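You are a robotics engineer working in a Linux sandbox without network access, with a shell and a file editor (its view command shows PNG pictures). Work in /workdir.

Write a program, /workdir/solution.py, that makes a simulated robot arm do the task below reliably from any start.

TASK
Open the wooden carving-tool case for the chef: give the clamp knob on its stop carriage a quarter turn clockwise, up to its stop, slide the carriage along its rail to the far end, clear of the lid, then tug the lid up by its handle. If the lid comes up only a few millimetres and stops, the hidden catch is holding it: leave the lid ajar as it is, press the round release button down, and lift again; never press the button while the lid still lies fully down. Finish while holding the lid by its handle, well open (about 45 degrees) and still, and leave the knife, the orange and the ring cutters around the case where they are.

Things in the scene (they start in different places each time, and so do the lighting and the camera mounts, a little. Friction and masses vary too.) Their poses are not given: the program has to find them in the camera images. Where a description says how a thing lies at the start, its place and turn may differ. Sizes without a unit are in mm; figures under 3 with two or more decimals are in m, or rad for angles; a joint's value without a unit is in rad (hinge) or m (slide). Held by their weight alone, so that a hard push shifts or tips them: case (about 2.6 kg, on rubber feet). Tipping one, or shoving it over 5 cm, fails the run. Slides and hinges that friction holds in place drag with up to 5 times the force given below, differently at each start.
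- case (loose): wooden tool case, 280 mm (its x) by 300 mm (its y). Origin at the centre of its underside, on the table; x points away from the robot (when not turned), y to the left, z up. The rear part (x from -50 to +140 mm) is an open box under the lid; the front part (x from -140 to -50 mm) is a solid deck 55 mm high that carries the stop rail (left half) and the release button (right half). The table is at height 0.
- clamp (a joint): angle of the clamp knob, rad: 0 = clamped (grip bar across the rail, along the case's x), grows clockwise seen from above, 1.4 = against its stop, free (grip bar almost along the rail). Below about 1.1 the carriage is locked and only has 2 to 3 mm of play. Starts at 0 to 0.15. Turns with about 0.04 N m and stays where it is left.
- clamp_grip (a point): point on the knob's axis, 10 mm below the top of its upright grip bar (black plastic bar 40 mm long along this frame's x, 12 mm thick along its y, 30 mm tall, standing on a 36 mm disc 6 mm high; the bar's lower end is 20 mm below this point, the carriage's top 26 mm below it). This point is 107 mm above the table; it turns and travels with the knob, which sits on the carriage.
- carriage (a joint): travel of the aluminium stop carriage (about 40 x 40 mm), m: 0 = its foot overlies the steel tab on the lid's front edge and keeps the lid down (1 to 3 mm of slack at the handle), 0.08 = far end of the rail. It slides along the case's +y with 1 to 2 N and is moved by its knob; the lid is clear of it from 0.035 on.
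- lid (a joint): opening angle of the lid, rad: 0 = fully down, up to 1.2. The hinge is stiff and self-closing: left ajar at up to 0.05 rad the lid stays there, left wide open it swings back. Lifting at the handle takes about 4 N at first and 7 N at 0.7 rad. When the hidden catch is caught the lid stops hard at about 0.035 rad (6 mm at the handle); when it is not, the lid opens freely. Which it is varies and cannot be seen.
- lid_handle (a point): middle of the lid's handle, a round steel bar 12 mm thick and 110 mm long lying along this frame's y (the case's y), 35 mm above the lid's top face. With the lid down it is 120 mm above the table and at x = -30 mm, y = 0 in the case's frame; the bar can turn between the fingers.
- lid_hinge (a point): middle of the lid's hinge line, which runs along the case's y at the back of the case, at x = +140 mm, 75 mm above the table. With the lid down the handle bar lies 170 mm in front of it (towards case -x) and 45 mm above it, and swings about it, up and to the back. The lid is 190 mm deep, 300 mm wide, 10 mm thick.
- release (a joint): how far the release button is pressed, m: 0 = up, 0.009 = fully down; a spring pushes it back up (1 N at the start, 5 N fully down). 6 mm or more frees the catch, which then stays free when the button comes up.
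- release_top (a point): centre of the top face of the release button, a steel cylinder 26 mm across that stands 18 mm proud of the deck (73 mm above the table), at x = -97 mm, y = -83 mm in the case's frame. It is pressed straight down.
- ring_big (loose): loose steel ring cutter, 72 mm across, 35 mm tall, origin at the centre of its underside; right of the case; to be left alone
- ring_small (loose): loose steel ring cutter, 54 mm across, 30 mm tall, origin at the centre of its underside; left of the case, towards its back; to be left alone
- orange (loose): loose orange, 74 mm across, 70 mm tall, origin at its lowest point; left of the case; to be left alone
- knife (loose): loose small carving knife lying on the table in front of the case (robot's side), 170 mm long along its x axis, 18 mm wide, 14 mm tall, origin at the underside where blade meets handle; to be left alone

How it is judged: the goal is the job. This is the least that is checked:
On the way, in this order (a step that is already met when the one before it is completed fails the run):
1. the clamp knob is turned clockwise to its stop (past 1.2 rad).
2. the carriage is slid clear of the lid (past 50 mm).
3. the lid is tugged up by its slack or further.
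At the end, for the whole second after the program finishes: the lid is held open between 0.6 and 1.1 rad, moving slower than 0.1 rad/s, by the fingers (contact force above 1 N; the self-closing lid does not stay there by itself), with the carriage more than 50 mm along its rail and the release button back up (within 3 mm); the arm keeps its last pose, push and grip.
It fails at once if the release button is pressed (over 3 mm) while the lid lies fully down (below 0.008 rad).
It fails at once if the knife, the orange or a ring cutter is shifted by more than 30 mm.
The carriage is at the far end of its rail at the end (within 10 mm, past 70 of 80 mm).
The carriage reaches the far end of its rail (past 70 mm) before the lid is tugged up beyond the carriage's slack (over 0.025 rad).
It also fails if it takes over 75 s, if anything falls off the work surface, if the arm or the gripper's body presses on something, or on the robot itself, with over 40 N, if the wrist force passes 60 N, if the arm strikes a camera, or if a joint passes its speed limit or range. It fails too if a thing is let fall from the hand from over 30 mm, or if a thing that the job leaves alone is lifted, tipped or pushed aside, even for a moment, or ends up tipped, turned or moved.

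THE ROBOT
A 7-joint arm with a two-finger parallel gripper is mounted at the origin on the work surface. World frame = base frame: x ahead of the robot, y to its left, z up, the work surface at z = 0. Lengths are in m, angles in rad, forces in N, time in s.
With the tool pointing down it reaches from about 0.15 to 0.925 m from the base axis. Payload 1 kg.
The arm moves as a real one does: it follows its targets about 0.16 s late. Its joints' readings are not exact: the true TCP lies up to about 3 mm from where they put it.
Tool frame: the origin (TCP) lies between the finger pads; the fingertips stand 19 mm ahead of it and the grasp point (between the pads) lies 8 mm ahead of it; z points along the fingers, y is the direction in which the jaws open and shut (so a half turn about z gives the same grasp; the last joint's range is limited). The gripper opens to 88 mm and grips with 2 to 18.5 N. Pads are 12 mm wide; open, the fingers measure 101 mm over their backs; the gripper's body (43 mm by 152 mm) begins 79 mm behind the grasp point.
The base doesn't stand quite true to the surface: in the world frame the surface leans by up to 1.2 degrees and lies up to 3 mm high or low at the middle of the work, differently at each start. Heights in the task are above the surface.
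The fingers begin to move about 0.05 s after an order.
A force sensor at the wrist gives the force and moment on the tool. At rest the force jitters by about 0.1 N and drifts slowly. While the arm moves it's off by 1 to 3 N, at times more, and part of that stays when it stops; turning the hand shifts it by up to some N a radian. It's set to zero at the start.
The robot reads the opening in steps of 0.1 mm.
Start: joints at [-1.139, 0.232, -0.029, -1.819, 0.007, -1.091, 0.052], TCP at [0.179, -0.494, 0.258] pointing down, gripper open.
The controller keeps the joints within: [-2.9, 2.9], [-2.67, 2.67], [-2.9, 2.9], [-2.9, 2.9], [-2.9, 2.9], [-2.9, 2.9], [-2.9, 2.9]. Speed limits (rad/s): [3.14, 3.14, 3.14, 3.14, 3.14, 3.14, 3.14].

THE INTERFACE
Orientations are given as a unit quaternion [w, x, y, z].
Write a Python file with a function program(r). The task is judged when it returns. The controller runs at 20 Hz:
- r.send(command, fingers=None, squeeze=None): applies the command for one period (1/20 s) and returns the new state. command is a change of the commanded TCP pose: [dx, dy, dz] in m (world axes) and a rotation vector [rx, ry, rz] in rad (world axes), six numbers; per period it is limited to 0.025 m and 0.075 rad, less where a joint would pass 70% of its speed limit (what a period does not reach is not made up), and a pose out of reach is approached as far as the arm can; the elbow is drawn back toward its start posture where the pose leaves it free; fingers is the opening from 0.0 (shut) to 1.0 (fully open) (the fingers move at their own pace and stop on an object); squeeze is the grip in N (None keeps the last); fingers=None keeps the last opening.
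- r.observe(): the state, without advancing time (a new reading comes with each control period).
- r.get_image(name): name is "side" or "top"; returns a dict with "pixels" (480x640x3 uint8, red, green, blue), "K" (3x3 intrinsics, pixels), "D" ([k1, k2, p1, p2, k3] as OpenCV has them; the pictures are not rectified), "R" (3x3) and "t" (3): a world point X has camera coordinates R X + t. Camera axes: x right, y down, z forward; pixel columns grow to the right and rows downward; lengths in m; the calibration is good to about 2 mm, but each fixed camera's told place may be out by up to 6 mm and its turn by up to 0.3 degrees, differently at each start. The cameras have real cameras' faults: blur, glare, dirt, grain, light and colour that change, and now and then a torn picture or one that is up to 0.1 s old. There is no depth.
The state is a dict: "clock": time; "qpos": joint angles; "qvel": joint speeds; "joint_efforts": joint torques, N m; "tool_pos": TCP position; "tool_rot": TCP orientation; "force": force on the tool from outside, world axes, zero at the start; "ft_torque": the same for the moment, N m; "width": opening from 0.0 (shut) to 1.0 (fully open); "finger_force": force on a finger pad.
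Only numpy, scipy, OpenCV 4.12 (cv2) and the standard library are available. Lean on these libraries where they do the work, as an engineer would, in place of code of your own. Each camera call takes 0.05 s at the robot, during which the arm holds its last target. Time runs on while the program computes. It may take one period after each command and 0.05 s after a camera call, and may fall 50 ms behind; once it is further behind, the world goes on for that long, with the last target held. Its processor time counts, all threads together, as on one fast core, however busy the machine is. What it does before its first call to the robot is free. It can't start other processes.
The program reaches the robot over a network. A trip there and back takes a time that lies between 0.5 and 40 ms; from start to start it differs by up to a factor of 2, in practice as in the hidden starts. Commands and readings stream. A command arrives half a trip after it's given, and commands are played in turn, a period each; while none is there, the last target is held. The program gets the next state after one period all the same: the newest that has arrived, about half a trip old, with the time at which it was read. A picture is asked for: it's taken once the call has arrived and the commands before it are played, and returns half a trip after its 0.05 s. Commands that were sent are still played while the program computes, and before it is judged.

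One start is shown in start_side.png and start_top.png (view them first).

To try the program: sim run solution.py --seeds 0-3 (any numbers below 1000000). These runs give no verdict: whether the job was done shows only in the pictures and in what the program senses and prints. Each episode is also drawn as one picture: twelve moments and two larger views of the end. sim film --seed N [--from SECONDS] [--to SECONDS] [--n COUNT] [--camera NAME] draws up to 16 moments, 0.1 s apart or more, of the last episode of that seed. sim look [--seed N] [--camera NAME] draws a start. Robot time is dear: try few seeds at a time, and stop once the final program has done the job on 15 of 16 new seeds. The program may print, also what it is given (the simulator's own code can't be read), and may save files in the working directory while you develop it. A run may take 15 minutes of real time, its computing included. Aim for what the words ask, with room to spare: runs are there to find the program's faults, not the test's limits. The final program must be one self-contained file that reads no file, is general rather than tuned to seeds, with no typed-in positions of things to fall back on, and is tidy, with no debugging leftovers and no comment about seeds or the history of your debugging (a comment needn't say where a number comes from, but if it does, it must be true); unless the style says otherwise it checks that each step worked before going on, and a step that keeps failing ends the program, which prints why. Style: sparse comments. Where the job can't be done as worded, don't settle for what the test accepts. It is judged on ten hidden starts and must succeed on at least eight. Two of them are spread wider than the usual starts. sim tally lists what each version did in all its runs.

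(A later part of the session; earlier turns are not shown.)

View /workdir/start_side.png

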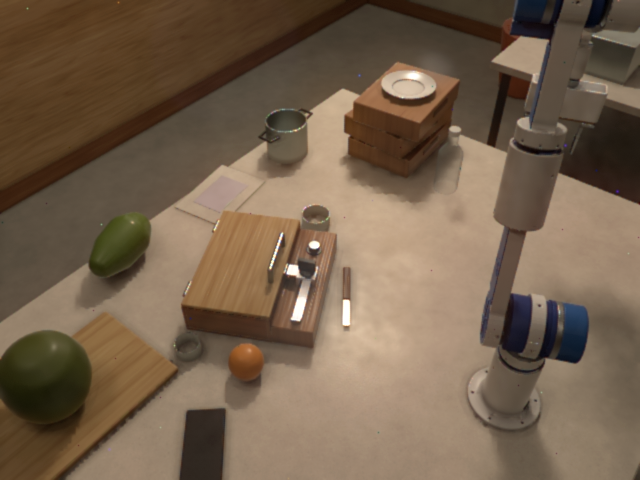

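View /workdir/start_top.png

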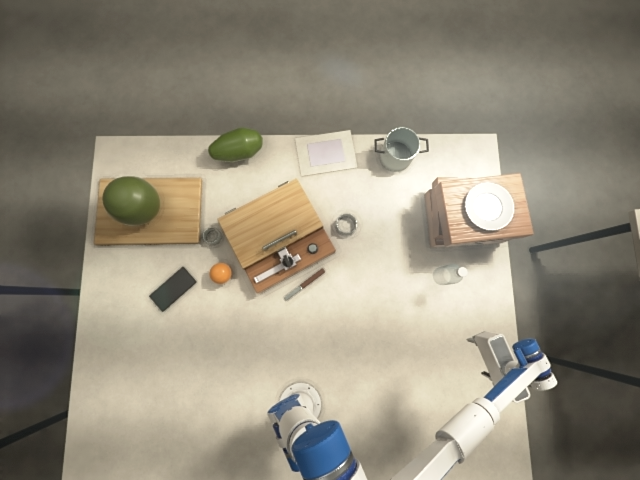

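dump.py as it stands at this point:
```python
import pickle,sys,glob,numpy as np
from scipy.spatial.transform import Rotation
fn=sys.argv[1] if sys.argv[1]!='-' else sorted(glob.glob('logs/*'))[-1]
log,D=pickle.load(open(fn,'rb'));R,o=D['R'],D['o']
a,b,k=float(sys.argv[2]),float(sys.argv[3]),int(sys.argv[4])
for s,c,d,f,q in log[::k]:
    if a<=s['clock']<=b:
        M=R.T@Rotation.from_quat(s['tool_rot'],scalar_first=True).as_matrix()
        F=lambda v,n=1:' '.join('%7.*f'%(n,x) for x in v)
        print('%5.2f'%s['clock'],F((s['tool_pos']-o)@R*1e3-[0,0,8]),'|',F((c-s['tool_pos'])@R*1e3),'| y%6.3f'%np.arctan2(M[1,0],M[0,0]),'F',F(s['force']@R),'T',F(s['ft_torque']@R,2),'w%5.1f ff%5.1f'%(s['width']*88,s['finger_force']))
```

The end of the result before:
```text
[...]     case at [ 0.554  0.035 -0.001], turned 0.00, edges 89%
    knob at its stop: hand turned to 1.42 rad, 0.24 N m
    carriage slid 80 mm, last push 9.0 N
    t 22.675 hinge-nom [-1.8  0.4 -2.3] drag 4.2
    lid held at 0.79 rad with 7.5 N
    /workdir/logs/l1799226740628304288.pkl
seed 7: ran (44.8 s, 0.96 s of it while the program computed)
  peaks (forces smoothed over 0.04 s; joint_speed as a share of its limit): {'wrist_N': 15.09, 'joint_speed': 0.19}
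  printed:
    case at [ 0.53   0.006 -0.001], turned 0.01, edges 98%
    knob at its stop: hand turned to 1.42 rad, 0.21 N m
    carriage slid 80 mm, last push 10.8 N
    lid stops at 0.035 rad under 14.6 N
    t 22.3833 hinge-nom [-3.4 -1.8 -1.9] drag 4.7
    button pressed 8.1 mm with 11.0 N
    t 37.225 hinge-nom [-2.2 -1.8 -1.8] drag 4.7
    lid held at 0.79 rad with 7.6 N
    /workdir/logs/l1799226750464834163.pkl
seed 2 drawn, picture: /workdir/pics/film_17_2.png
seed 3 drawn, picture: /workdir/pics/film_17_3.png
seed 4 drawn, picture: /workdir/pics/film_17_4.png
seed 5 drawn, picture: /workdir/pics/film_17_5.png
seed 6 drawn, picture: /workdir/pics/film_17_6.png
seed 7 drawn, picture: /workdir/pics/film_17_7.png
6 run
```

```bash
cd /workdir; python3 dump.py logs/l1799226719150222245.pkl 7 21 4; echo;python3 dump.py logs/l1799226718221756111.pkl 11.5 21 4; echo; python3 dump.py logs/l1799226728567315941.pkl 21 27 2
python3 - <<'E'
import pickle,cv2,numpy as np
rows=[]
for f in('l1799226728567315941','l1799226750464834163'):
    _,D=pickle.load(open(f'logs/{f}.pkl','rb'));r=[]
    for sh in(D['im0']['side'],D['im1']):
        im=np.median([s['pixels'] for s in sh],0).astype('uint8')[:,:,::-1];s=sh[0]
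        c=s['K']@(s['R']@(D['o']+D['R']@[-.03,.08,.06])+s['t']);x,y=(c[:2]/c[2]).astype(int)
        r.append(cv2.resize(im[y-55:y+55,x-75:x+75],None,fx=5,fy=5,interpolation=cv2.INTER_CUBIC))
    rows.append(np.hstack(r))
cv2.imwrite('z.png',np.vstack(rows))
E
```

View /workdir/z.png

```text
 7.03  -100.2     9.6   113.4 |     0.2     0.4    -4.4 | y-0.075 F    -0.4    -0.7    -0.6 T   -0.00    0.02    0.00 w 44.9 ff  0.0
 7.22  -100.2     9.7   109.8 |     0.2     0.3    -0.7 | y-0.075 F    -0.0     0.0    -0.4 T   -0.00    0.02   -0.01 w 44.9 ff  0.0
 7.42  -100.9    10.0   109.1 |     0.9     0.0    -0.1 | y-0.075 F    -0.5     0.2    -0.3 T   -0.01    0.02   -0.00 w 44.9 ff  0.0
 7.62  -100.7     9.8   109.2 |     0.6     0.2    -0.1 | y-0.075 F    -0.4    -0.1    -0.5 T   -0.01    0.01    0.00 w 39.8 ff  0.0
 7.83  -100.0    12.3   109.2 |    -0.0    -2.3    -0.2 | y-0.073 F    -3.1     4.6     5.3 T    0.83    0.44    0.01 w 12.0 ff  5.0
 8.03  -100.1    12.3   109.2 |     0.0    -1.0    -0.2 | y-0.072 F    -1.3     5.2     3.9 T    0.93    0.18    0.00 w 12.0 ff  5.0
 8.22  -100.1    12.4   109.2 |     0.0    -0.3    -0.2 | y-0.073 F    -1.2     4.7     2.5 T    0.83    0.13    0.01 w 12.0 ff  5.0
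 8.43  -100.1    12.4   109.3 |     0.1     0.6    -0.2 | y-0.074 F    -0.9     4.6     2.4 T    0.89    0.08    0.04 w 11.8 ff 18.5
 8.62  -100.2    12.5   109.3 |     0.2     1.6    -0.3 | y-0.075 F    -0.4     3.6     0.6 T    0.66    0.04    0.05 w 11.8 ff 18.5
 8.82  -100.2    12.6   109.3 |     0.3     2.1    -0.3 | y-0.076 F    -0.3     1.7    -1.5 T    0.27   -0.06    0.07 w 11.8 ff 18.5
 9.03  -100.2    12.7   109.4 |     0.1     1.0    -0.3 | y-0.083 F     0.7    -0.3    -3.0 T   -0.09   -0.10    0.16 w 11.8 ff 18.6
 9.22  -100.2    12.6   109.3 |     0.1     0.5    -0.3 | y-0.171 F    -0.1     1.0    -1.9 T    0.12   -0.03    0.16 w 11.8 ff 18.6
 9.43  -100.2    12.4   109.3 |     0.0     0.3    -0.3 | y-0.287 F    -0.9     1.5    -1.1 T    0.21   -0.05    0.17 w 11.8 ff 18.6
 9.62  -100.2    12.3   109.3 |     0.1     0.2    -0.3 | y-0.407 F    -0.5     1.6    -0.6 T    0.31   -0.03    0.17 w 11.8 ff 18.6
 9.82  -100.3    12.2   109.3 |     0.0     0.1    -0.3 | y-0.527 F    -0.4     1.5    -1.0 T    0.34   -0.05    0.16 w 11.8 ff 18.6
10.03  -100.3    12.1   109.3 |     0.0     0.1    -0.3 | y-0.647 F    -0.3     2.6    -1.3 T    0.36   -0.03    0.16 w 11.8 ff 18.6
10.22  -100.4    12.0   109.3 |     0.1     0.1    -0.3 | y-0.767 F    -0.3     1.3    -0.6 T    0.38   -0.03    0.17 w 11.8 ff 18.6
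10.43  -100.5    11.9   109.3 |     0.1     0.1    -0.3 | y-0.887 F    -1.7     1.8    -1.4 T    0.37   -0.06    0.18 w 11.8 ff 18.6
10.62  -100.5    11.9   109.3 |     0.1     0.1    -0.3 | y-1.007 F    -0.9     1.3    -2.2 T    0.40   -0.04    0.17 w 11.8 ff 18.6
10.82  -100.6    11.8   109.3 |     0.1     0.1    -0.3 | y-1.127 F    -0.7     2.9    -0.6 T    0.43   -0.05    0.18 w 11.8 ff 18.6
11.03  -100.7    11.8   109.3 |     0.1     0.1    -0.3 | y-1.221 F    -0.7     1.9    -0.5 T    0.43   -0.06    0.17 w 11.8 ff 18.6
11.22  -100.8    11.7   109.3 |     0.1     0.0    -0.3 | y-1.278 F    -0.5     2.4    -0.5 T    0.45   -0.08    0.16 w 11.8 ff 18.6
11.43  -100.8    11.7   109.3 |     0.1     0.0    -0.3 | y-1.329 F    -0.4     2.4    -1.2 T    0.54   -0.11    0.15 w 11.8 ff 18.6
11.62  -100.9    11.6   109.3 |     0.1     0.0    -0.3 | y-1.379 F    -0.0     2.9    -1.6 T    0.58   -0.12    0.16 w 11.8 ff 18.6
11.82  -100.9    11.6   109.3 |     0.1     0.0    -0.3 | y-1.428 F    -0.3     3.0    -1.9 T    0.62   -0.12    0.24 w 11.8 ff 18.8
12.03  -101.0    11.4   109.3 |     0.1     0.1    -0.3 | y-1.470 F     0.1     3.2    -1.9 T    0.62   -0.12    0.36 w 12.0 ff 19.6
12.22  -100.8    11.3   109.2 |    -0.1     0.3    -0.2 | y-1.452 F    -1.7     4.7     1.4 T    0.88    0.15    0.24 w 12.0 ff 18.9
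12.43  -100.9    11.4   109.2 |     0.0     2.3    -0.2 | y-1.440 F    -0.9     3.6    -0.2 T    0.75    0.02    0.14 w 11.8 ff 18.6
12.62  -101.0    11.7   109.3 |     0.1     6.5    -0.3 | y-1.439 F     0.2    -1.0    -4.9 T   -0.09   -0.22    0.14 w 11.8 ff 18.6
12.82  -101.4    13.7   109.4 |     0.5    10.5    -0.4 | y-1.443 F     1.7    -5.5    -9.4 T   -0.93   -0.47    0.15 w 11.8 ff 18.6
13.03  -102.3    18.7   109.4 |     1.0    11.5    -0.4 | y-1.446 F     1.7    -6.1    -8.9 T   -1.04   -0.36    0.05 w 11.8 ff 18.4
13.22  -102.9    24.4   109.3 |     1.2    11.8    -0.3 | y-1.448 F     0.6    -6.0    -9.1 T   -1.05   -0.35   -0.06 w 11.8 ff 18.3
13.43  -103.3    30.3   109.3 |     1.1    11.9    -0.3 | y-1.448 F     0.8    -6.2    -9.0 T   -1.06   -0.40   -0.08 w 11.8 ff 18.3
13.62  -103.7    36.4   109.2 |     1.1    11.9    -0.2 | y-1.448 F     1.2    -6.8   -10.3 T   -1.04   -0.41   -0.04 w 11.8 ff 18.4
13.82  -104.2    42.4   109.2 |     1.2    11.8    -0.2 | y-1.449 F     1.2    -7.0    -9.5 T   -1.03   -0.39   -0.14 w 11.8 ff 18.4
14.03  -104.7    48.4   109.2 |     1.2    11.8    -0.2 | y-1.449 F     0.7    -5.3    -9.7 T   -1.04   -0.40   -0.16 w 11.8 ff 18.5
14.22  -105.2    54.4   109.1 |     1.2    11.8    -0.1 | y-1.449 F     1.2    -6.7    -9.9 T   -1.03   -0.39   -0.15 w 11.8 ff 18.5
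14.43  -105.7    60.4   109.1 |     1.3    11.8    -0.1 | y-1.450 F     1.4    -6.3    -9.9 T   -1.03   -0.39   -0.15 w 11.8 ff 18.5
14.62  -106.3    66.4   109.0 |     1.3    11.8    -0.0 | y-1.450 F     1.0    -6.3   -10.2 T   -1.05   -0.36   -0.16 w 11.8 ff 18.5
14.82  -106.8    72.4   109.0 |     1.3    11.8     0.0 | y-1.450 F     0.7    -6.2   -10.0 T   -1.04   -0.36   -0.16 w 11.8 ff 18.5
15.03  -107.4    77.9   108.9 |     1.3     8.1     0.1 | y-1.449 F     0.3    -6.0   -10.6 T   -0.98   -0.36   -0.17 w 11.8 ff 18.5
15.22  -107.7    80.4   108.9 |     1.2     7.5     0.1 | y-1.449 F     1.0    -5.8   -10.4 T   -1.01   -0.43   -0.17 w 11.8 ff 18.5
15.43  -108.1    82.2   108.9 |     1.1     7.4     0.1 | y-1.449 F     1.9    -6.0   -11.0 T   -1.01   -0.48   -0.16 w 11.8 ff 18.5
15.62  -108.5    84.0   108.9 |     1.1     7.4     0.1 | y-1.449 F     2.2    -6.0   -10.8 T   -1.00   -0.49   -0.16 w 11.8 ff 18.5
15.82  -108.9    85.9   108.9 |     1.1     7.4     0.1 | y-1.449 F     1.9    -6.3   -11.2 T   -0.99   -0.49   -0.16 w 11.8 ff 18.5
16.02  -109.4    87.7   108.9 |     1.1     7.3     0.1 | y-1.449 F     1.3    -6.2   -11.5 T   -1.00   -0.51   -0.15 w 11.8 ff 18.5
16.23  -109.8    89.5   108.9 |     1.0     7.3     0.1 | y-1.449 F     1.8    -6.2   -11.0 T   -1.02   -0.49   -0.17 w 11.8 ff 18.5
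16.43  -110.2    91.3   108.8 |     1.1     7.3     0.2 | y-1.449 F     1.0    -5.9   -11.4 T   -0.99   -0.51   -0.17 w 11.8 ff 18.5
16.62  -110.6    93.2   108.8 |     1.1     7.3     0.2 | y-1.449 F     1.6    -5.6   -11.3 T   -0.98   -0.51   -0.17 w 11.8 ff 18.5
16.82  -111.1    95.0   108.8 |     1.1     7.2     0.2 | y-1.449 F     1.6    -5.9   -12.1 T   -0.98   -0.52   -0.18 w 11.8 ff 18.5
17.02  -111.5    96.8   108.8 |     1.1     7.2     0.2 | y-1.449 F     1.9    -5.8   -11.5 T   -0.99   -0.51   -0.18 w 11.8 ff 18.5
17.23  -111.9    98.6   108.8 |     1.1     7.2     0.2 | y-1.449 F     2.1    -5.8   -11.6 T   -0.99   -0.51   -0.16 w 11.8 ff 18.5
17.43  -112.4   100.4   108.8 |     1.1     7.2     0.3 | y-1.449 F     1.4    -5.6   -11.6 T   -0.98   -0.51   -0.15 w 11.8 ff 18.5
17.62  -112.8   102.3   108.7 |     1.1     7.2     0.3 | y-1.449 F     1.5    -5.7   -11.9 T   -0.98   -0.51   -0.18 w 11.8 ff 18.5
17.82  -113.3   104.1   108.7 |     1.1     7.1     0.3 | y-1.449 F     1.9    -5.0   -12.1 T   -0.97   -0.51   -0.17 w 11.8 ff 18.5
18.02  -113.7   105.9   108.7 |     1.1     7.1     0.3 | y-1.449 F     1.8    -5.9   -11.6 T   -0.98   -0.50   -0.16 w 11.8 ff 18.5
18.23  -114.2   107.7   108.7 |     1.1     7.1     0.3 | y-1.449 F     2.2    -6.1   -11.5 T   -0.97   -0.52   -0.16 w 11.8 ff 18.5
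18.43  -114.6   109.6   108.7 |     1.1     7.1     0.3 | y-1.449 F     1.6    -5.8   -11.9 T   -0.96   -0.50   -0.15 w 11.8 ff 18.5
18.62  -115.1   111.4   108.7 |     1.1     7.0     0.3 | y-1.449 F     2.1    -5.6   -11.9 T   -0.97   -0.52   -0.17 w 11.8 ff 18.5
18.82  -115.5   113.2   108.6 |     1.2     7.0     0.4 | y-1.449 F     1.9    -5.6   -12.1 T   -0.95   -0.52   -0.17 w 11.8 ff 18.5
19.02  -116.0   115.0   108.6 |     0.9     4.4     0.4 | y-1.449 F     1.9    -5.8   -12.0 T   -0.97   -0.52   -0.18 w 11.8 ff 18.5
19.23  -116.3   115.5   108.6 |     0.4     0.9     0.4 | y-1.446 F     2.0    -3.7   -11.8 T   -0.57   -0.60   -0.15 w 11.8 ff 18.5
19.43  -116.9   115.9   109.3 |     0.9     0.2    -0.3 | y-1.438 F    -0.7    -0.4    -0.0 T   -0.02    0.02   -0.00 w 16.9 ff  0.0
19.62  -116.1   116.0   110.1 |     0.1     0.1    -1.1 | y-1.437 F    -0.2    -0.2    -0.5 T   -0.00    0.01   -0.00 w 43.6 ff  0.0
19.82  -116.0   116.0   110.1 |    -0.0     0.2     3.1 | y-1.436 F     0.0    -0.2    -0.4 T    0.01    0.01   -0.01 w 44.9 ff  0.0
20.02  -116.4   116.4   115.3 |     0.4    -0.3    21.7 | y-1.436 F    -0.8     0.5    -0.1 T    0.00    0.01   -0.01 w 44.9 ff  0.0
20.23  -115.7   116.1   138.6 |    -0.3     0.1    22.2 | y-1.436 F     0.1     1.0    -0.7 T   -0.00    0.01   -0.01 w 44.9 ff  0.0
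20.43  -115.2   115.9   160.4 |     1.2    -3.0     4.6 | y-1.436 F    -0.8    -0.4    -0.5 T    0.02   -0.00   -0.02 w 44.9 ff  0.0
20.62  -112.8   111.6   165.8 |     8.6   -14.8    -0.8 | y-1.426 F    -0.3     0.1    -1.1 T   -0.00    0.00   -0.01 w 44.9 ff  0.0
20.82  -103.8    96.7   165.7 |     3.8    -6.7    -0.6 | y-1.409 F    -0.5    -0.3    -0.5 T    0.00   -0.00    0.01 w 44.9 ff  0.0

11.68  -100.7     8.5   109.6 |    -0.0     0.1    -0.6 | y-1.444 F    -0.2     2.1    -0.7 T    0.24    0.20    0.31 w 12.0 ff 19.0
11.88  -100.6     8.4   109.5 |    -0.1     0.1    -0.5 | y-1.455 F    -2.7     3.7     3.8 T    0.56    0.49    0.22 w 12.0 ff 18.8
12.08  -100.6     8.4   109.6 |    -0.0     1.0    -0.6 | y-1.440 F    -1.7     3.6     2.1 T    0.56    0.50    0.11 w 12.0 ff 18.5
12.28  -100.7     8.5   109.6 |     0.0     4.1    -0.6 | y-1.437 F    -1.0     1.4    -0.4 T    0.14    0.31    0.08 w 12.0 ff 18.4
12.48  -100.8     9.6   109.7 |     0.1     8.6    -0.7 | y-1.440 F     0.8    -3.8    -5.2 T   -0.80   -0.03    0.09 w 12.0 ff 18.5
12.68  -100.8    16.2   109.7 |     0.1     8.1    -0.7 | y-1.439 F     2.4    -4.0    -5.5 T   -0.84   -0.11    0.10 w 12.0 ff 18.5
12.88  -100.7    23.7   109.7 |     0.0     6.5    -0.7 | y-1.437 F     1.8    -3.8    -5.8 T   -0.82   -0.14    0.09 w 11.8 ff 18.4
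13.08  -100.7    30.3   109.7 |    -0.0     5.9    -0.7 | y-1.436 F     1.5    -3.5    -5.8 T   -0.84   -0.17    0.09 w 11.8 ff 18.4
13.28  -100.7    36.5   109.7 |    -0.0     5.7    -0.7 | y-1.436 F     2.0    -3.1    -5.8 T   -0.84   -0.21    0.07 w 11.8 ff 18.4
13.48  -100.7    42.5   109.7 |    -0.0     5.7    -0.7 | y-1.436 F     1.6    -3.8    -6.4 T   -0.84   -0.23    0.08 w 11.8 ff 18.4
13.68  -100.6    48.5   109.7 |    -0.0     5.7    -0.7 | y-1.435 F     1.7    -2.9    -6.5 T   -0.83   -0.27    0.08 w 11.8 ff 18.4
13.88  -100.6    54.6   109.7 |    -0.0     5.7    -0.7 | y-1.436 F     2.2    -3.9    -7.3 T   -0.83   -0.30    0.07 w 11.8 ff 18.4
14.08  -100.6    60.6   109.7 |    -0.0     5.6    -0.7 | y-1.435 F     3.4    -3.3    -7.5 T   -0.85   -0.33    0.06 w 11.8 ff 18.4
14.28  -100.6    66.5   109.7 |    -0.0     5.7    -0.7 | y-1.436 F     2.3    -4.2    -8.2 T   -0.85   -0.37    0.09 w 11.8 ff 18.4
14.48  -100.6    72.5   109.7 |    -0.0     3.6    -0.7 | y-1.435 F     2.9    -4.4    -7.1 T   -0.82   -0.44    0.07 w 11.8 ff 18.4
14.68  -100.6    75.9   109.7 |    -0.0     2.0    -0.7 | y-1.435 F     3.0    -3.7    -8.3 T   -0.83   -0.44    0.07 w 11.8 ff 18.4
14.88  -100.6    77.7   109.7 |    -0.0     2.0    -0.7 | y-1.436 F     3.5    -3.9    -8.8 T   -0.84   -0.48    0.06 w 11.8 ff 18.4
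15.08  -100.6    79.5   109.7 |    -0.0     2.0    -0.7 | y-1.436 F     3.0    -4.4    -8.9 T   -0.85   -0.50    0.07 w 11.8 ff 18.4
15.28  -100.6    81.3   109.7 |    -0.0     2.0    -0.7 | y-1.436 F     3.4    -4.4    -8.8 T   -0.84   -0.51    0.09 w 11.8 ff 18.4
15.48  -100.6    83.1   109.7 |     0.0     2.0    -0.7 | y-1.436 F     2.9    -3.9    -8.7 T   -0.84   -0.54    0.08 w 11.8 ff 18.4
15.68  -100.6    84.9   109.7 |    -0.0     2.0    -0.7 | y-1.436 F     3.3    -4.2    -8.6 T   -0.83   -0.51    0.08 w 11.8 ff 18.4
15.88  -100.6    86.7   109.7 |    -0.0     2.0    -0.7 | y-1.436 F     3.2    -4.5    -8.4 T   -0.85   -0.54    0.07 w 11.8 ff 18.4
16.08  -100.6    88.1   109.7 |     0.0     2.4    -0.7 | y-1.436 F     3.4    -5.2    -9.4 T   -1.06   -0.56    0.07 w 11.8 ff 18.4
16.28  -100.8    88.9   109.7 |     0.2     3.4    -0.7 | y-1.437 F     2.9    -5.9    -9.5 T   -1.19   -0.51    0.09 w 11.8 ff 18.4
16.48  -101.2    90.4   109.7 |     0.5     3.8    -0.7 | y-1.438 F     2.5    -6.0    -8.4 T   -1.22   -0.41    0.09 w 11.8 ff 18.4
16.68  -101.5    92.0   109.7 |     0.6     3.9    -0.7 | y-1.438 F     3.1    -6.6    -8.5 T   -1.27   -0.41    0.06 w 11.8 ff 18.4
16.88  -101.8    93.7   109.7 |     0.7     4.0    -0.7 | y-1.439 F     2.3    -6.1    -8.6 T   -1.29   -0.39    0.03 w 11.8 ff 18.3
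17.08  -102.1    95.4   109.7 |     0.7     4.1    -0.7 | y-1.439 F     2.6    -6.3    -8.5 T   -1.29   -0.38    0.05 w 11.8 ff 18.4
17.28  -102.4    97.2   109.7 |     0.7     4.1    -0.7 | y-1.439 F     2.4    -6.4    -8.1 T   -1.29   -0.39    0.04 w 11.8 ff 18.4
17.48  -102.7    98.9   109.7 |     0.7     4.2    -0.7 | y-1.439 F     2.9    -6.7    -8.5 T   -1.32   -0.38   -0.01 w 11.8 ff 18.4
17.68  -103.0   100.6   109.7 |     0.7     4.3    -0.7 | y-1.439 F     3.0    -6.5    -8.3 T   -1.32   -0.37    0.02 w 11.8 ff 18.4
17.88  -103.3   102.4   109.7 |     0.7     4.3    -0.7 | y-1.440 F     2.5    -6.2    -8.4 T   -1.30   -0.34   -0.00 w 11.8 ff 18.4
18.08  -103.7   104.2   109.7 |     0.8     4.3    -0.7 | y-1.440 F     2.8    -7.0    -8.1 T   -1.32   -0.35   -0.03 w 11.8 ff 18.4
18.28  -104.0   105.9   109.7 |     0.8     4.4    -0.7 | y-1.440 F     2.5    -6.8    -9.0 T   -1.32   -0.35    0.01 w 11.8 ff 18.5
18.48  -104.3   107.7   109.7 |     0.8     4.4    -0.7 | y-1.440 F     2.7    -6.6    -8.5 T   -1.32   -0.36   -0.05 w 11.8 ff 18.5
18.68  -104.6   109.5   109.7 |     0.8     4.5    -0.7 | y-1.440 F     2.0    -6.5    -8.3 T   -1.36   -0.34   -0.05 w 11.8 ff 18.5
18.88  -105.0   111.2   109.7 |     0.8     4.5    -0.7 | y-1.440 F     2.1    -7.1    -8.0 T   -1.34   -0.33   -0.03 w 11.8 ff 18.5
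19.08  -105.3   113.0   109.7 |     0.8     4.5    -0.7 | y-1.440 F     2.6    -7.1    -8.1 T   -1.35   -0.34   -0.06 w 11.8 ff 18.5
19.28  -105.6   114.7   109.7 |     0.5     1.5    -0.7 | y-1.441 F     2.4    -6.6    -8.3 T   -1.29   -0.34   -0.09 w 11.8 ff 18.5
19.48  -105.7   114.8   109.7 |     0.2     0.3    -0.7 | y-1.438 F     3.1    -5.9    -8.6 T   -1.14   -0.44   -0.11 w 11.8 ff 18.5
19.68  -105.6   116.8   110.4 |     0.0    -1.7    -1.4 | y-1.434 F     0.2    -0.1     0.4 T    0.01   -0.01    0.01 w 27.7 ff  0.0
19.88  -105.3   116.7   110.4 |    -0.2    -1.5    -1.5 | y-1.433 F     0.2    -0.2     0.3 T    0.01    0.00   -0.00 w 44.6 ff  0.0
20.08  -105.3   116.5   110.5 |    -0.3    -1.3     7.3 | y-1.432 F     0.4     0.1    -0.0 T    0.00   -0.00   -0.01 w 44.9 ff  0.0
20.28  -106.5   115.0   121.6 |     1.0     0.1    22.4 | y-1.435 F    -0.0    -0.7     1.0 T    0.02   -0.02   -0.01 w 44.9 ff  0.0
20.48  -105.4   114.0   147.5 |    -0.1     1.1    16.4 | y-1.437 F    -0.7    -1.0     1.1 T    0.01   -0.03    0.01 w 44.9 ff  0.0
20.68  -105.0   114.0   163.7 |     0.9    -5.4     1.3 | y-1.436 F    -0.3    -0.3     0.6 T    0.00   -0.00   -0.00 w 44.9 ff  0.0
20.88  -103.4   106.3   166.3 |     2.7   -13.1    -1.3 | y-1.420 F    -0.2     0.4     0.1 T    0.01    0.01   -0.01 w 44.9 ff  0.0

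21.01   -31.8    -2.5   118.6 |    -0.1     0.5    -0.6 | y-1.571 F     0.4    -0.5     0.1 T   -0.03   -0.02   -0.02 w 44.3 ff  0.0
21.11   -31.9    -2.5   118.4 |    -0.1     0.5    -0.5 | y-1.571 F     0.5    -0.4     0.3 T   -0.02   -0.04   -0.01 w 30.7 ff  0.0
21.21   -31.9    -2.6   118.3 |    -0.0     0.5    -0.4 | y-1.571 F     0.5    -0.5     0.3 T   -0.02   -0.04   -0.03 w 12.6 ff  0.0
21.31   -31.8    -2.6   118.3 |    -0.2     0.5    -0.3 | y-1.571 F     0.6    -0.4     1.1 T   -0.02   -0.04   -0.03 w 11.7 ff  5.0
21.41   -31.8    -2.6   118.3 |    -0.1     0.3    -0.3 | y-1.571 F     0.1    -0.1     2.4 T    0.03    0.09   -0.03 w 11.7 ff  5.0
21.51   -31.8    -2.5   118.3 |    -0.0     0.1    -0.3 | y-1.571 F     0.5    -0.2     0.9 T    0.03   -0.02   -0.04 w 11.7 ff  5.0
21.61   -31.8    -2.6   118.3 |    -0.0     0.1    -0.3 | y-1.570 F     0.6    -0.1     0.6 T    0.05   -0.06   -0.02 w 11.7 ff  5.0
21.71   -31.8    -2.6   118.3 |    -0.0     0.1    -0.4 | y-1.570 F     0.7     0.2     0.1 T    0.07   -0.07   -0.02 w 11.7 ff  5.0
21.81   -31.8    -2.6   118.4 |    -0.0     0.1    -0.4 | y-1.570 F     0.8     0.4    -0.1 T    0.10   -0.06   -0.01 w 11.2 ff 18.5
21.91   -31.8    -2.6   118.3 |    -0.0     0.1    -0.4 | y-1.570 F     0.9     0.4    -0.6 T    0.12   -0.07   -0.03 w 11.2 ff 18.5
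22.01   -31.8    -2.6   118.3 |    -0.0     0.1    -0.4 | y-1.570 F     1.0     0.6    -1.1 T    0.14   -0.11   -0.01 w 11.2 ff 18.5
22.11   -31.8    -2.6   118.4 |    -0.0     0.1    -0.4 | y-1.570 F     1.1     0.8    -1.6 T    0.15   -0.12   -0.02 w 11.2 ff 18.5
22.21   -31.8    -2.6   118.4 |    -0.0     0.1    -0.4 | y-1.570 F     1.2     0.8    -1.9 T    0.18   -0.12   -0.02 w 11.2 ff 18.5
22.31   -31.8    -2.6   118.4 |    -0.0     0.1    -0.4 | y-1.570 F     1.5     0.9    -2.2 T    0.19   -0.15    0.00 w 11.2 ff 18.5
22.41   -31.8    -2.6   118.4 |     0.3     0.1     0.2 | y-1.570 F     1.3     1.0    -2.5 T    0.22   -0.13   -0.02 w 11.2 ff 18.5
22.51   -31.8    -2.6   118.4 |     0.6     0.1     0.8 | y-1.570 F     1.9     0.7    -4.1 T    0.21   -0.29   -0.02 w 11.2 ff 18.5
22.61   -31.8    -2.6   118.7 |     1.1     0.1     1.2 | y-1.570 F     3.3     1.1    -4.6 T    0.19   -0.49   -0.02 w 11.2 ff 18.5
22.71   -31.6    -2.6   119.4 |     1.5     0.1     1.0 | y-1.570 F     2.6     1.5    -4.6 T    0.22   -0.38   -0.00 w 11.2 ff 18.5
22.81   -31.4    -2.6   120.0 |     1.9     0.1     1.0 | y-1.570 F     2.0     1.7    -4.4 T    0.27   -0.22    0.01 w 11.2 ff 18.5
22.91   -31.2    -2.6   120.5 |     2.2     0.1     1.1 | y-1.571 F     0.5     1.9    -4.4 T    0.33   -0.03   -0.02 w 11.2 ff 18.5
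23.01   -31.0    -2.6   121.0 |     2.2     0.1     1.2 | y-1.571 F    -0.1     2.2    -4.4 T    0.35    0.16   -0.00 w 11.2 ff 18.5
23.11   -30.9    -2.7   121.5 |     2.2     0.2     1.3 | y-1.571 F    -1.2     2.1    -4.4 T    0.38    0.35   -0.02 w 11.2 ff 18.5
23.21   -30.7    -2.7   122.1 |     2.1     0.2     1.3 | y-1.571 F    -2.6     2.5    -3.7 T    0.44    0.51   -0.01 w 11.2 ff 18.5
23.31   -30.5    -2.7   122.8 |     1.9     0.2     1.3 | y-1.571 F    -4.0     2.8    -3.8 T    0.45    0.72    0.00 w 11.2 ff 18.5
23.41   -30.3    -2.7   123.5 |     1.6     0.2     1.3 | y-1.571 F    -3.9     2.6    -3.3 T    0.51    0.81    0.01 w 11.2 ff 18.5
23.51   -30.1    -2.7   124.1 |     1.3     0.2     1.5 | y-1.571 F    -3.2     2.6    -5.9 T    0.45    0.68    0.01 w 11.2 ff 18.5
23.61   -30.1    -2.7   124.2 |     1.3     0.2     1.6 | y-1.571 F    -2.4     1.9    -9.3 T    0.40    0.51    0.00 w 11.2 ff 18.5
23.71   -30.1    -2.7   124.3 |     1.3     0.2     1.4 | y-1.571 F    -1.3     2.1   -12.4 T    0.35    0.35   -0.01 w 11.2 ff 18.5
23.81   -30.0    -2.7   124.4 |     1.4     0.2     0.9 | y-1.571 F    -0.8     1.7   -14.7 T    0.34    0.29   -0.01 w 11.2 ff 18.5
23.91   -30.0    -2.7   124.5 |     1.6     0.2     0.3 | y-1.571 F    -1.2     1.9   -15.1 T    0.35    0.32   -0.02 w 11.2 ff 18.5
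24.01   -30.0    -2.7   124.5 |     1.7     0.2    -0.2 | y-1.571 F    -2.2     2.1   -15.0 T    0.40    0.46   -0.01 w 11.2 ff 18.5
24.11   -30.0    -2.7   124.5 |     1.7     0.2    -0.9 | y-1.571 F    -2.6     2.3   -14.9 T    0.42    0.61   -0.02 w 11.2 ff 18.5
24.21   -29.8    -2.8   124.5 |     1.3     0.3    -1.4 | y-1.571 F    -3.9     2.1   -14.3 T    0.41    0.78   -0.02 w 11.2 ff 18.5
24.31   -29.1    -3.3   124.5 |     0.5     0.8    -2.0 | y-1.571 F    -2.4     1.8   -15.2 T    0.32    0.62   -0.01 w 11.2 ff 18.5
24.41   -28.9    -3.4   124.5 |     0.2     0.9    -2.7 | y-1.571 F    -4.2     2.0   -13.1 T    0.38    0.85    0.01 w 11.2 ff 18.5
24.51   -28.6    -3.5   124.4 |    -0.3     1.0    -3.2 | y-1.571 F    -5.1     2.2    -9.4 T    0.40    1.00    0.01 w 11.2 ff 18.5
24.61   -28.6    -3.5   124.4 |    -0.8     1.0    -3.6 | y-1.571 F    -6.4     2.6    -8.0 T    0.46    1.25   -0.01 w 11.2 ff 18.5
24.71   -27.9    -3.7   124.5 |    -1.4     1.2    -3.7 | y-1.572 F    -5.7     2.4    -5.3 T    0.41    0.98   -0.02 w 12.0 ff  2.9
24.81   -22.4    -5.0   127.0 |    -6.9     2.5    -6.1 | y-1.571 F     1.2    -0.8     0.1 T   -0.02   -0.06   -0.02 w 25.6 ff  0.0
24.91   -22.0    -5.3   127.3 |    -7.4     2.8    -6.5 | y-1.572 F     0.8    -0.3    -0.1 T   -0.03   -0.03   -0.03 w 41.2 ff  0.0
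25.01   -24.1    -4.8   126.1 |    -5.2     2.3    -5.3 | y-1.572 F     0.3    -0.0     0.2 T   -0.01   -0.02   -0.01 w 44.5 ff  0.0
25.11   -26.3    -4.2   124.5 |    -3.1     1.7    -2.4 | y-1.572 F     1.3    -0.5     0.3 T   -0.04   -0.03   -0.04 w 44.9 ff  0.0
25.21   -27.6    -3.7   123.5 |    -1.7     1.2     6.9 | y-1.571 F     0.8    -0.7    -0.0 T   -0.02   -0.02   -0.02 w 44.9 ff  0.0
25.31   -29.7    -3.4   124.6 |     0.3     0.9    18.3 | y-1.571 F     0.6    -0.4    -0.8 T   -0.01   -0.01   -0.01 w 44.9 ff  0.0
25.41   -30.6    -3.2   132.5 |     1.2     0.7    22.9 | y-1.572 F     0.0     1.2     0.5 T   -0.02   -0.02   -0.03 w 44.9 ff  0.0
25.51   -29.6    -3.2   145.2 |     0.3     0.7    18.6 | y-1.571 F     0.4    -0.2    -0.1 T   -0.02   -0.02   -0.01 w 44.9 ff  0.0
25.61   -28.9    -3.2   156.9 |    -1.2    -0.1     8.1 | y-1.571 F    -0.1     0.4     0.1 T   -0.02   -0.02   -0.01 w 44.9 ff  0.0
25.71   -28.8    -3.2   163.5 |    -6.3    -6.1     1.5 | y-1.571 F     1.1     0.2     0.8 T   -0.00   -0.02   -0.02 w 38.6 ff  0.0
25.81   -30.0    -4.7   165.7 |   -13.9   -15.0    -0.7 | y-1.568 F     0.4    -0.4     0.1 T    0.00   -0.03   -0.01 w 21.7 ff  0.0
25.91   -36.0   -10.6   165.9 |   -19.1   -22.3    -0.9 | y-1.566 F    -0.1     0.2    -0.3 T    0.03   -0.04   -0.03 w  4.6 ff  0.0
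26.01   -45.6   -22.1   165.6 |   -21.6   -25.3    -0.7 | y-1.568 F     0.8    -0.4     0.0 T   -0.00   -0.04   -0.03 w  0.6 ff  0.0
26.11   -57.1   -36.0   165.7 |   -22.0   -25.4    -0.7 | y-1.570 F    -0.0     0.2     1.1 T   -0.01   -0.03   -0.01 w  0.4 ff  0.0
26.21   -69.0   -50.4   165.8 |   -20.2   -23.1    -0.8 | y-1.571 F    -0.9     0.0     0.8 T   -0.01   -0.04   -0.01 w  0.4 ff  0.0
26.31   -80.4   -63.8   165.9 |   -15.9   -18.1    -0.9 | y-1.571 F     0.6     0.2     0.1 T   -0.02   -0.01   -0.02 w  0.4 ff  0.0
26.41   -89.8   -74.9   165.9 |    -9.2   -10.1    -0.9 | y-1.572 F     0.9    -0.6    -0.8 T   -0.02   -0.02   -0.02 w  0.4 ff  0.0
26.51   -95.8   -82.1   165.9 |    -3.2    -3.0    -0.9 | y-1.573 F     0.4     0.1    -0.4 T   -0.02   -0.03   -0.02 w  0.4 ff  0.0
26.61   -98.0   -84.7   165.8 |    -1.0    -0.3    -0.8 | y-1.572 F     0.4     0.4    -0.1 T    0.00   -0.03   -0.01 w  0.4 ff  0.0
26.71   -98.6   -85.5   165.8 |    -0.4     0.5    -0.8 | y-1.572 F     0.2    -0.2     0.0 T    0.01   -0.04   -0.01 w  0.4 ff  0.0
```

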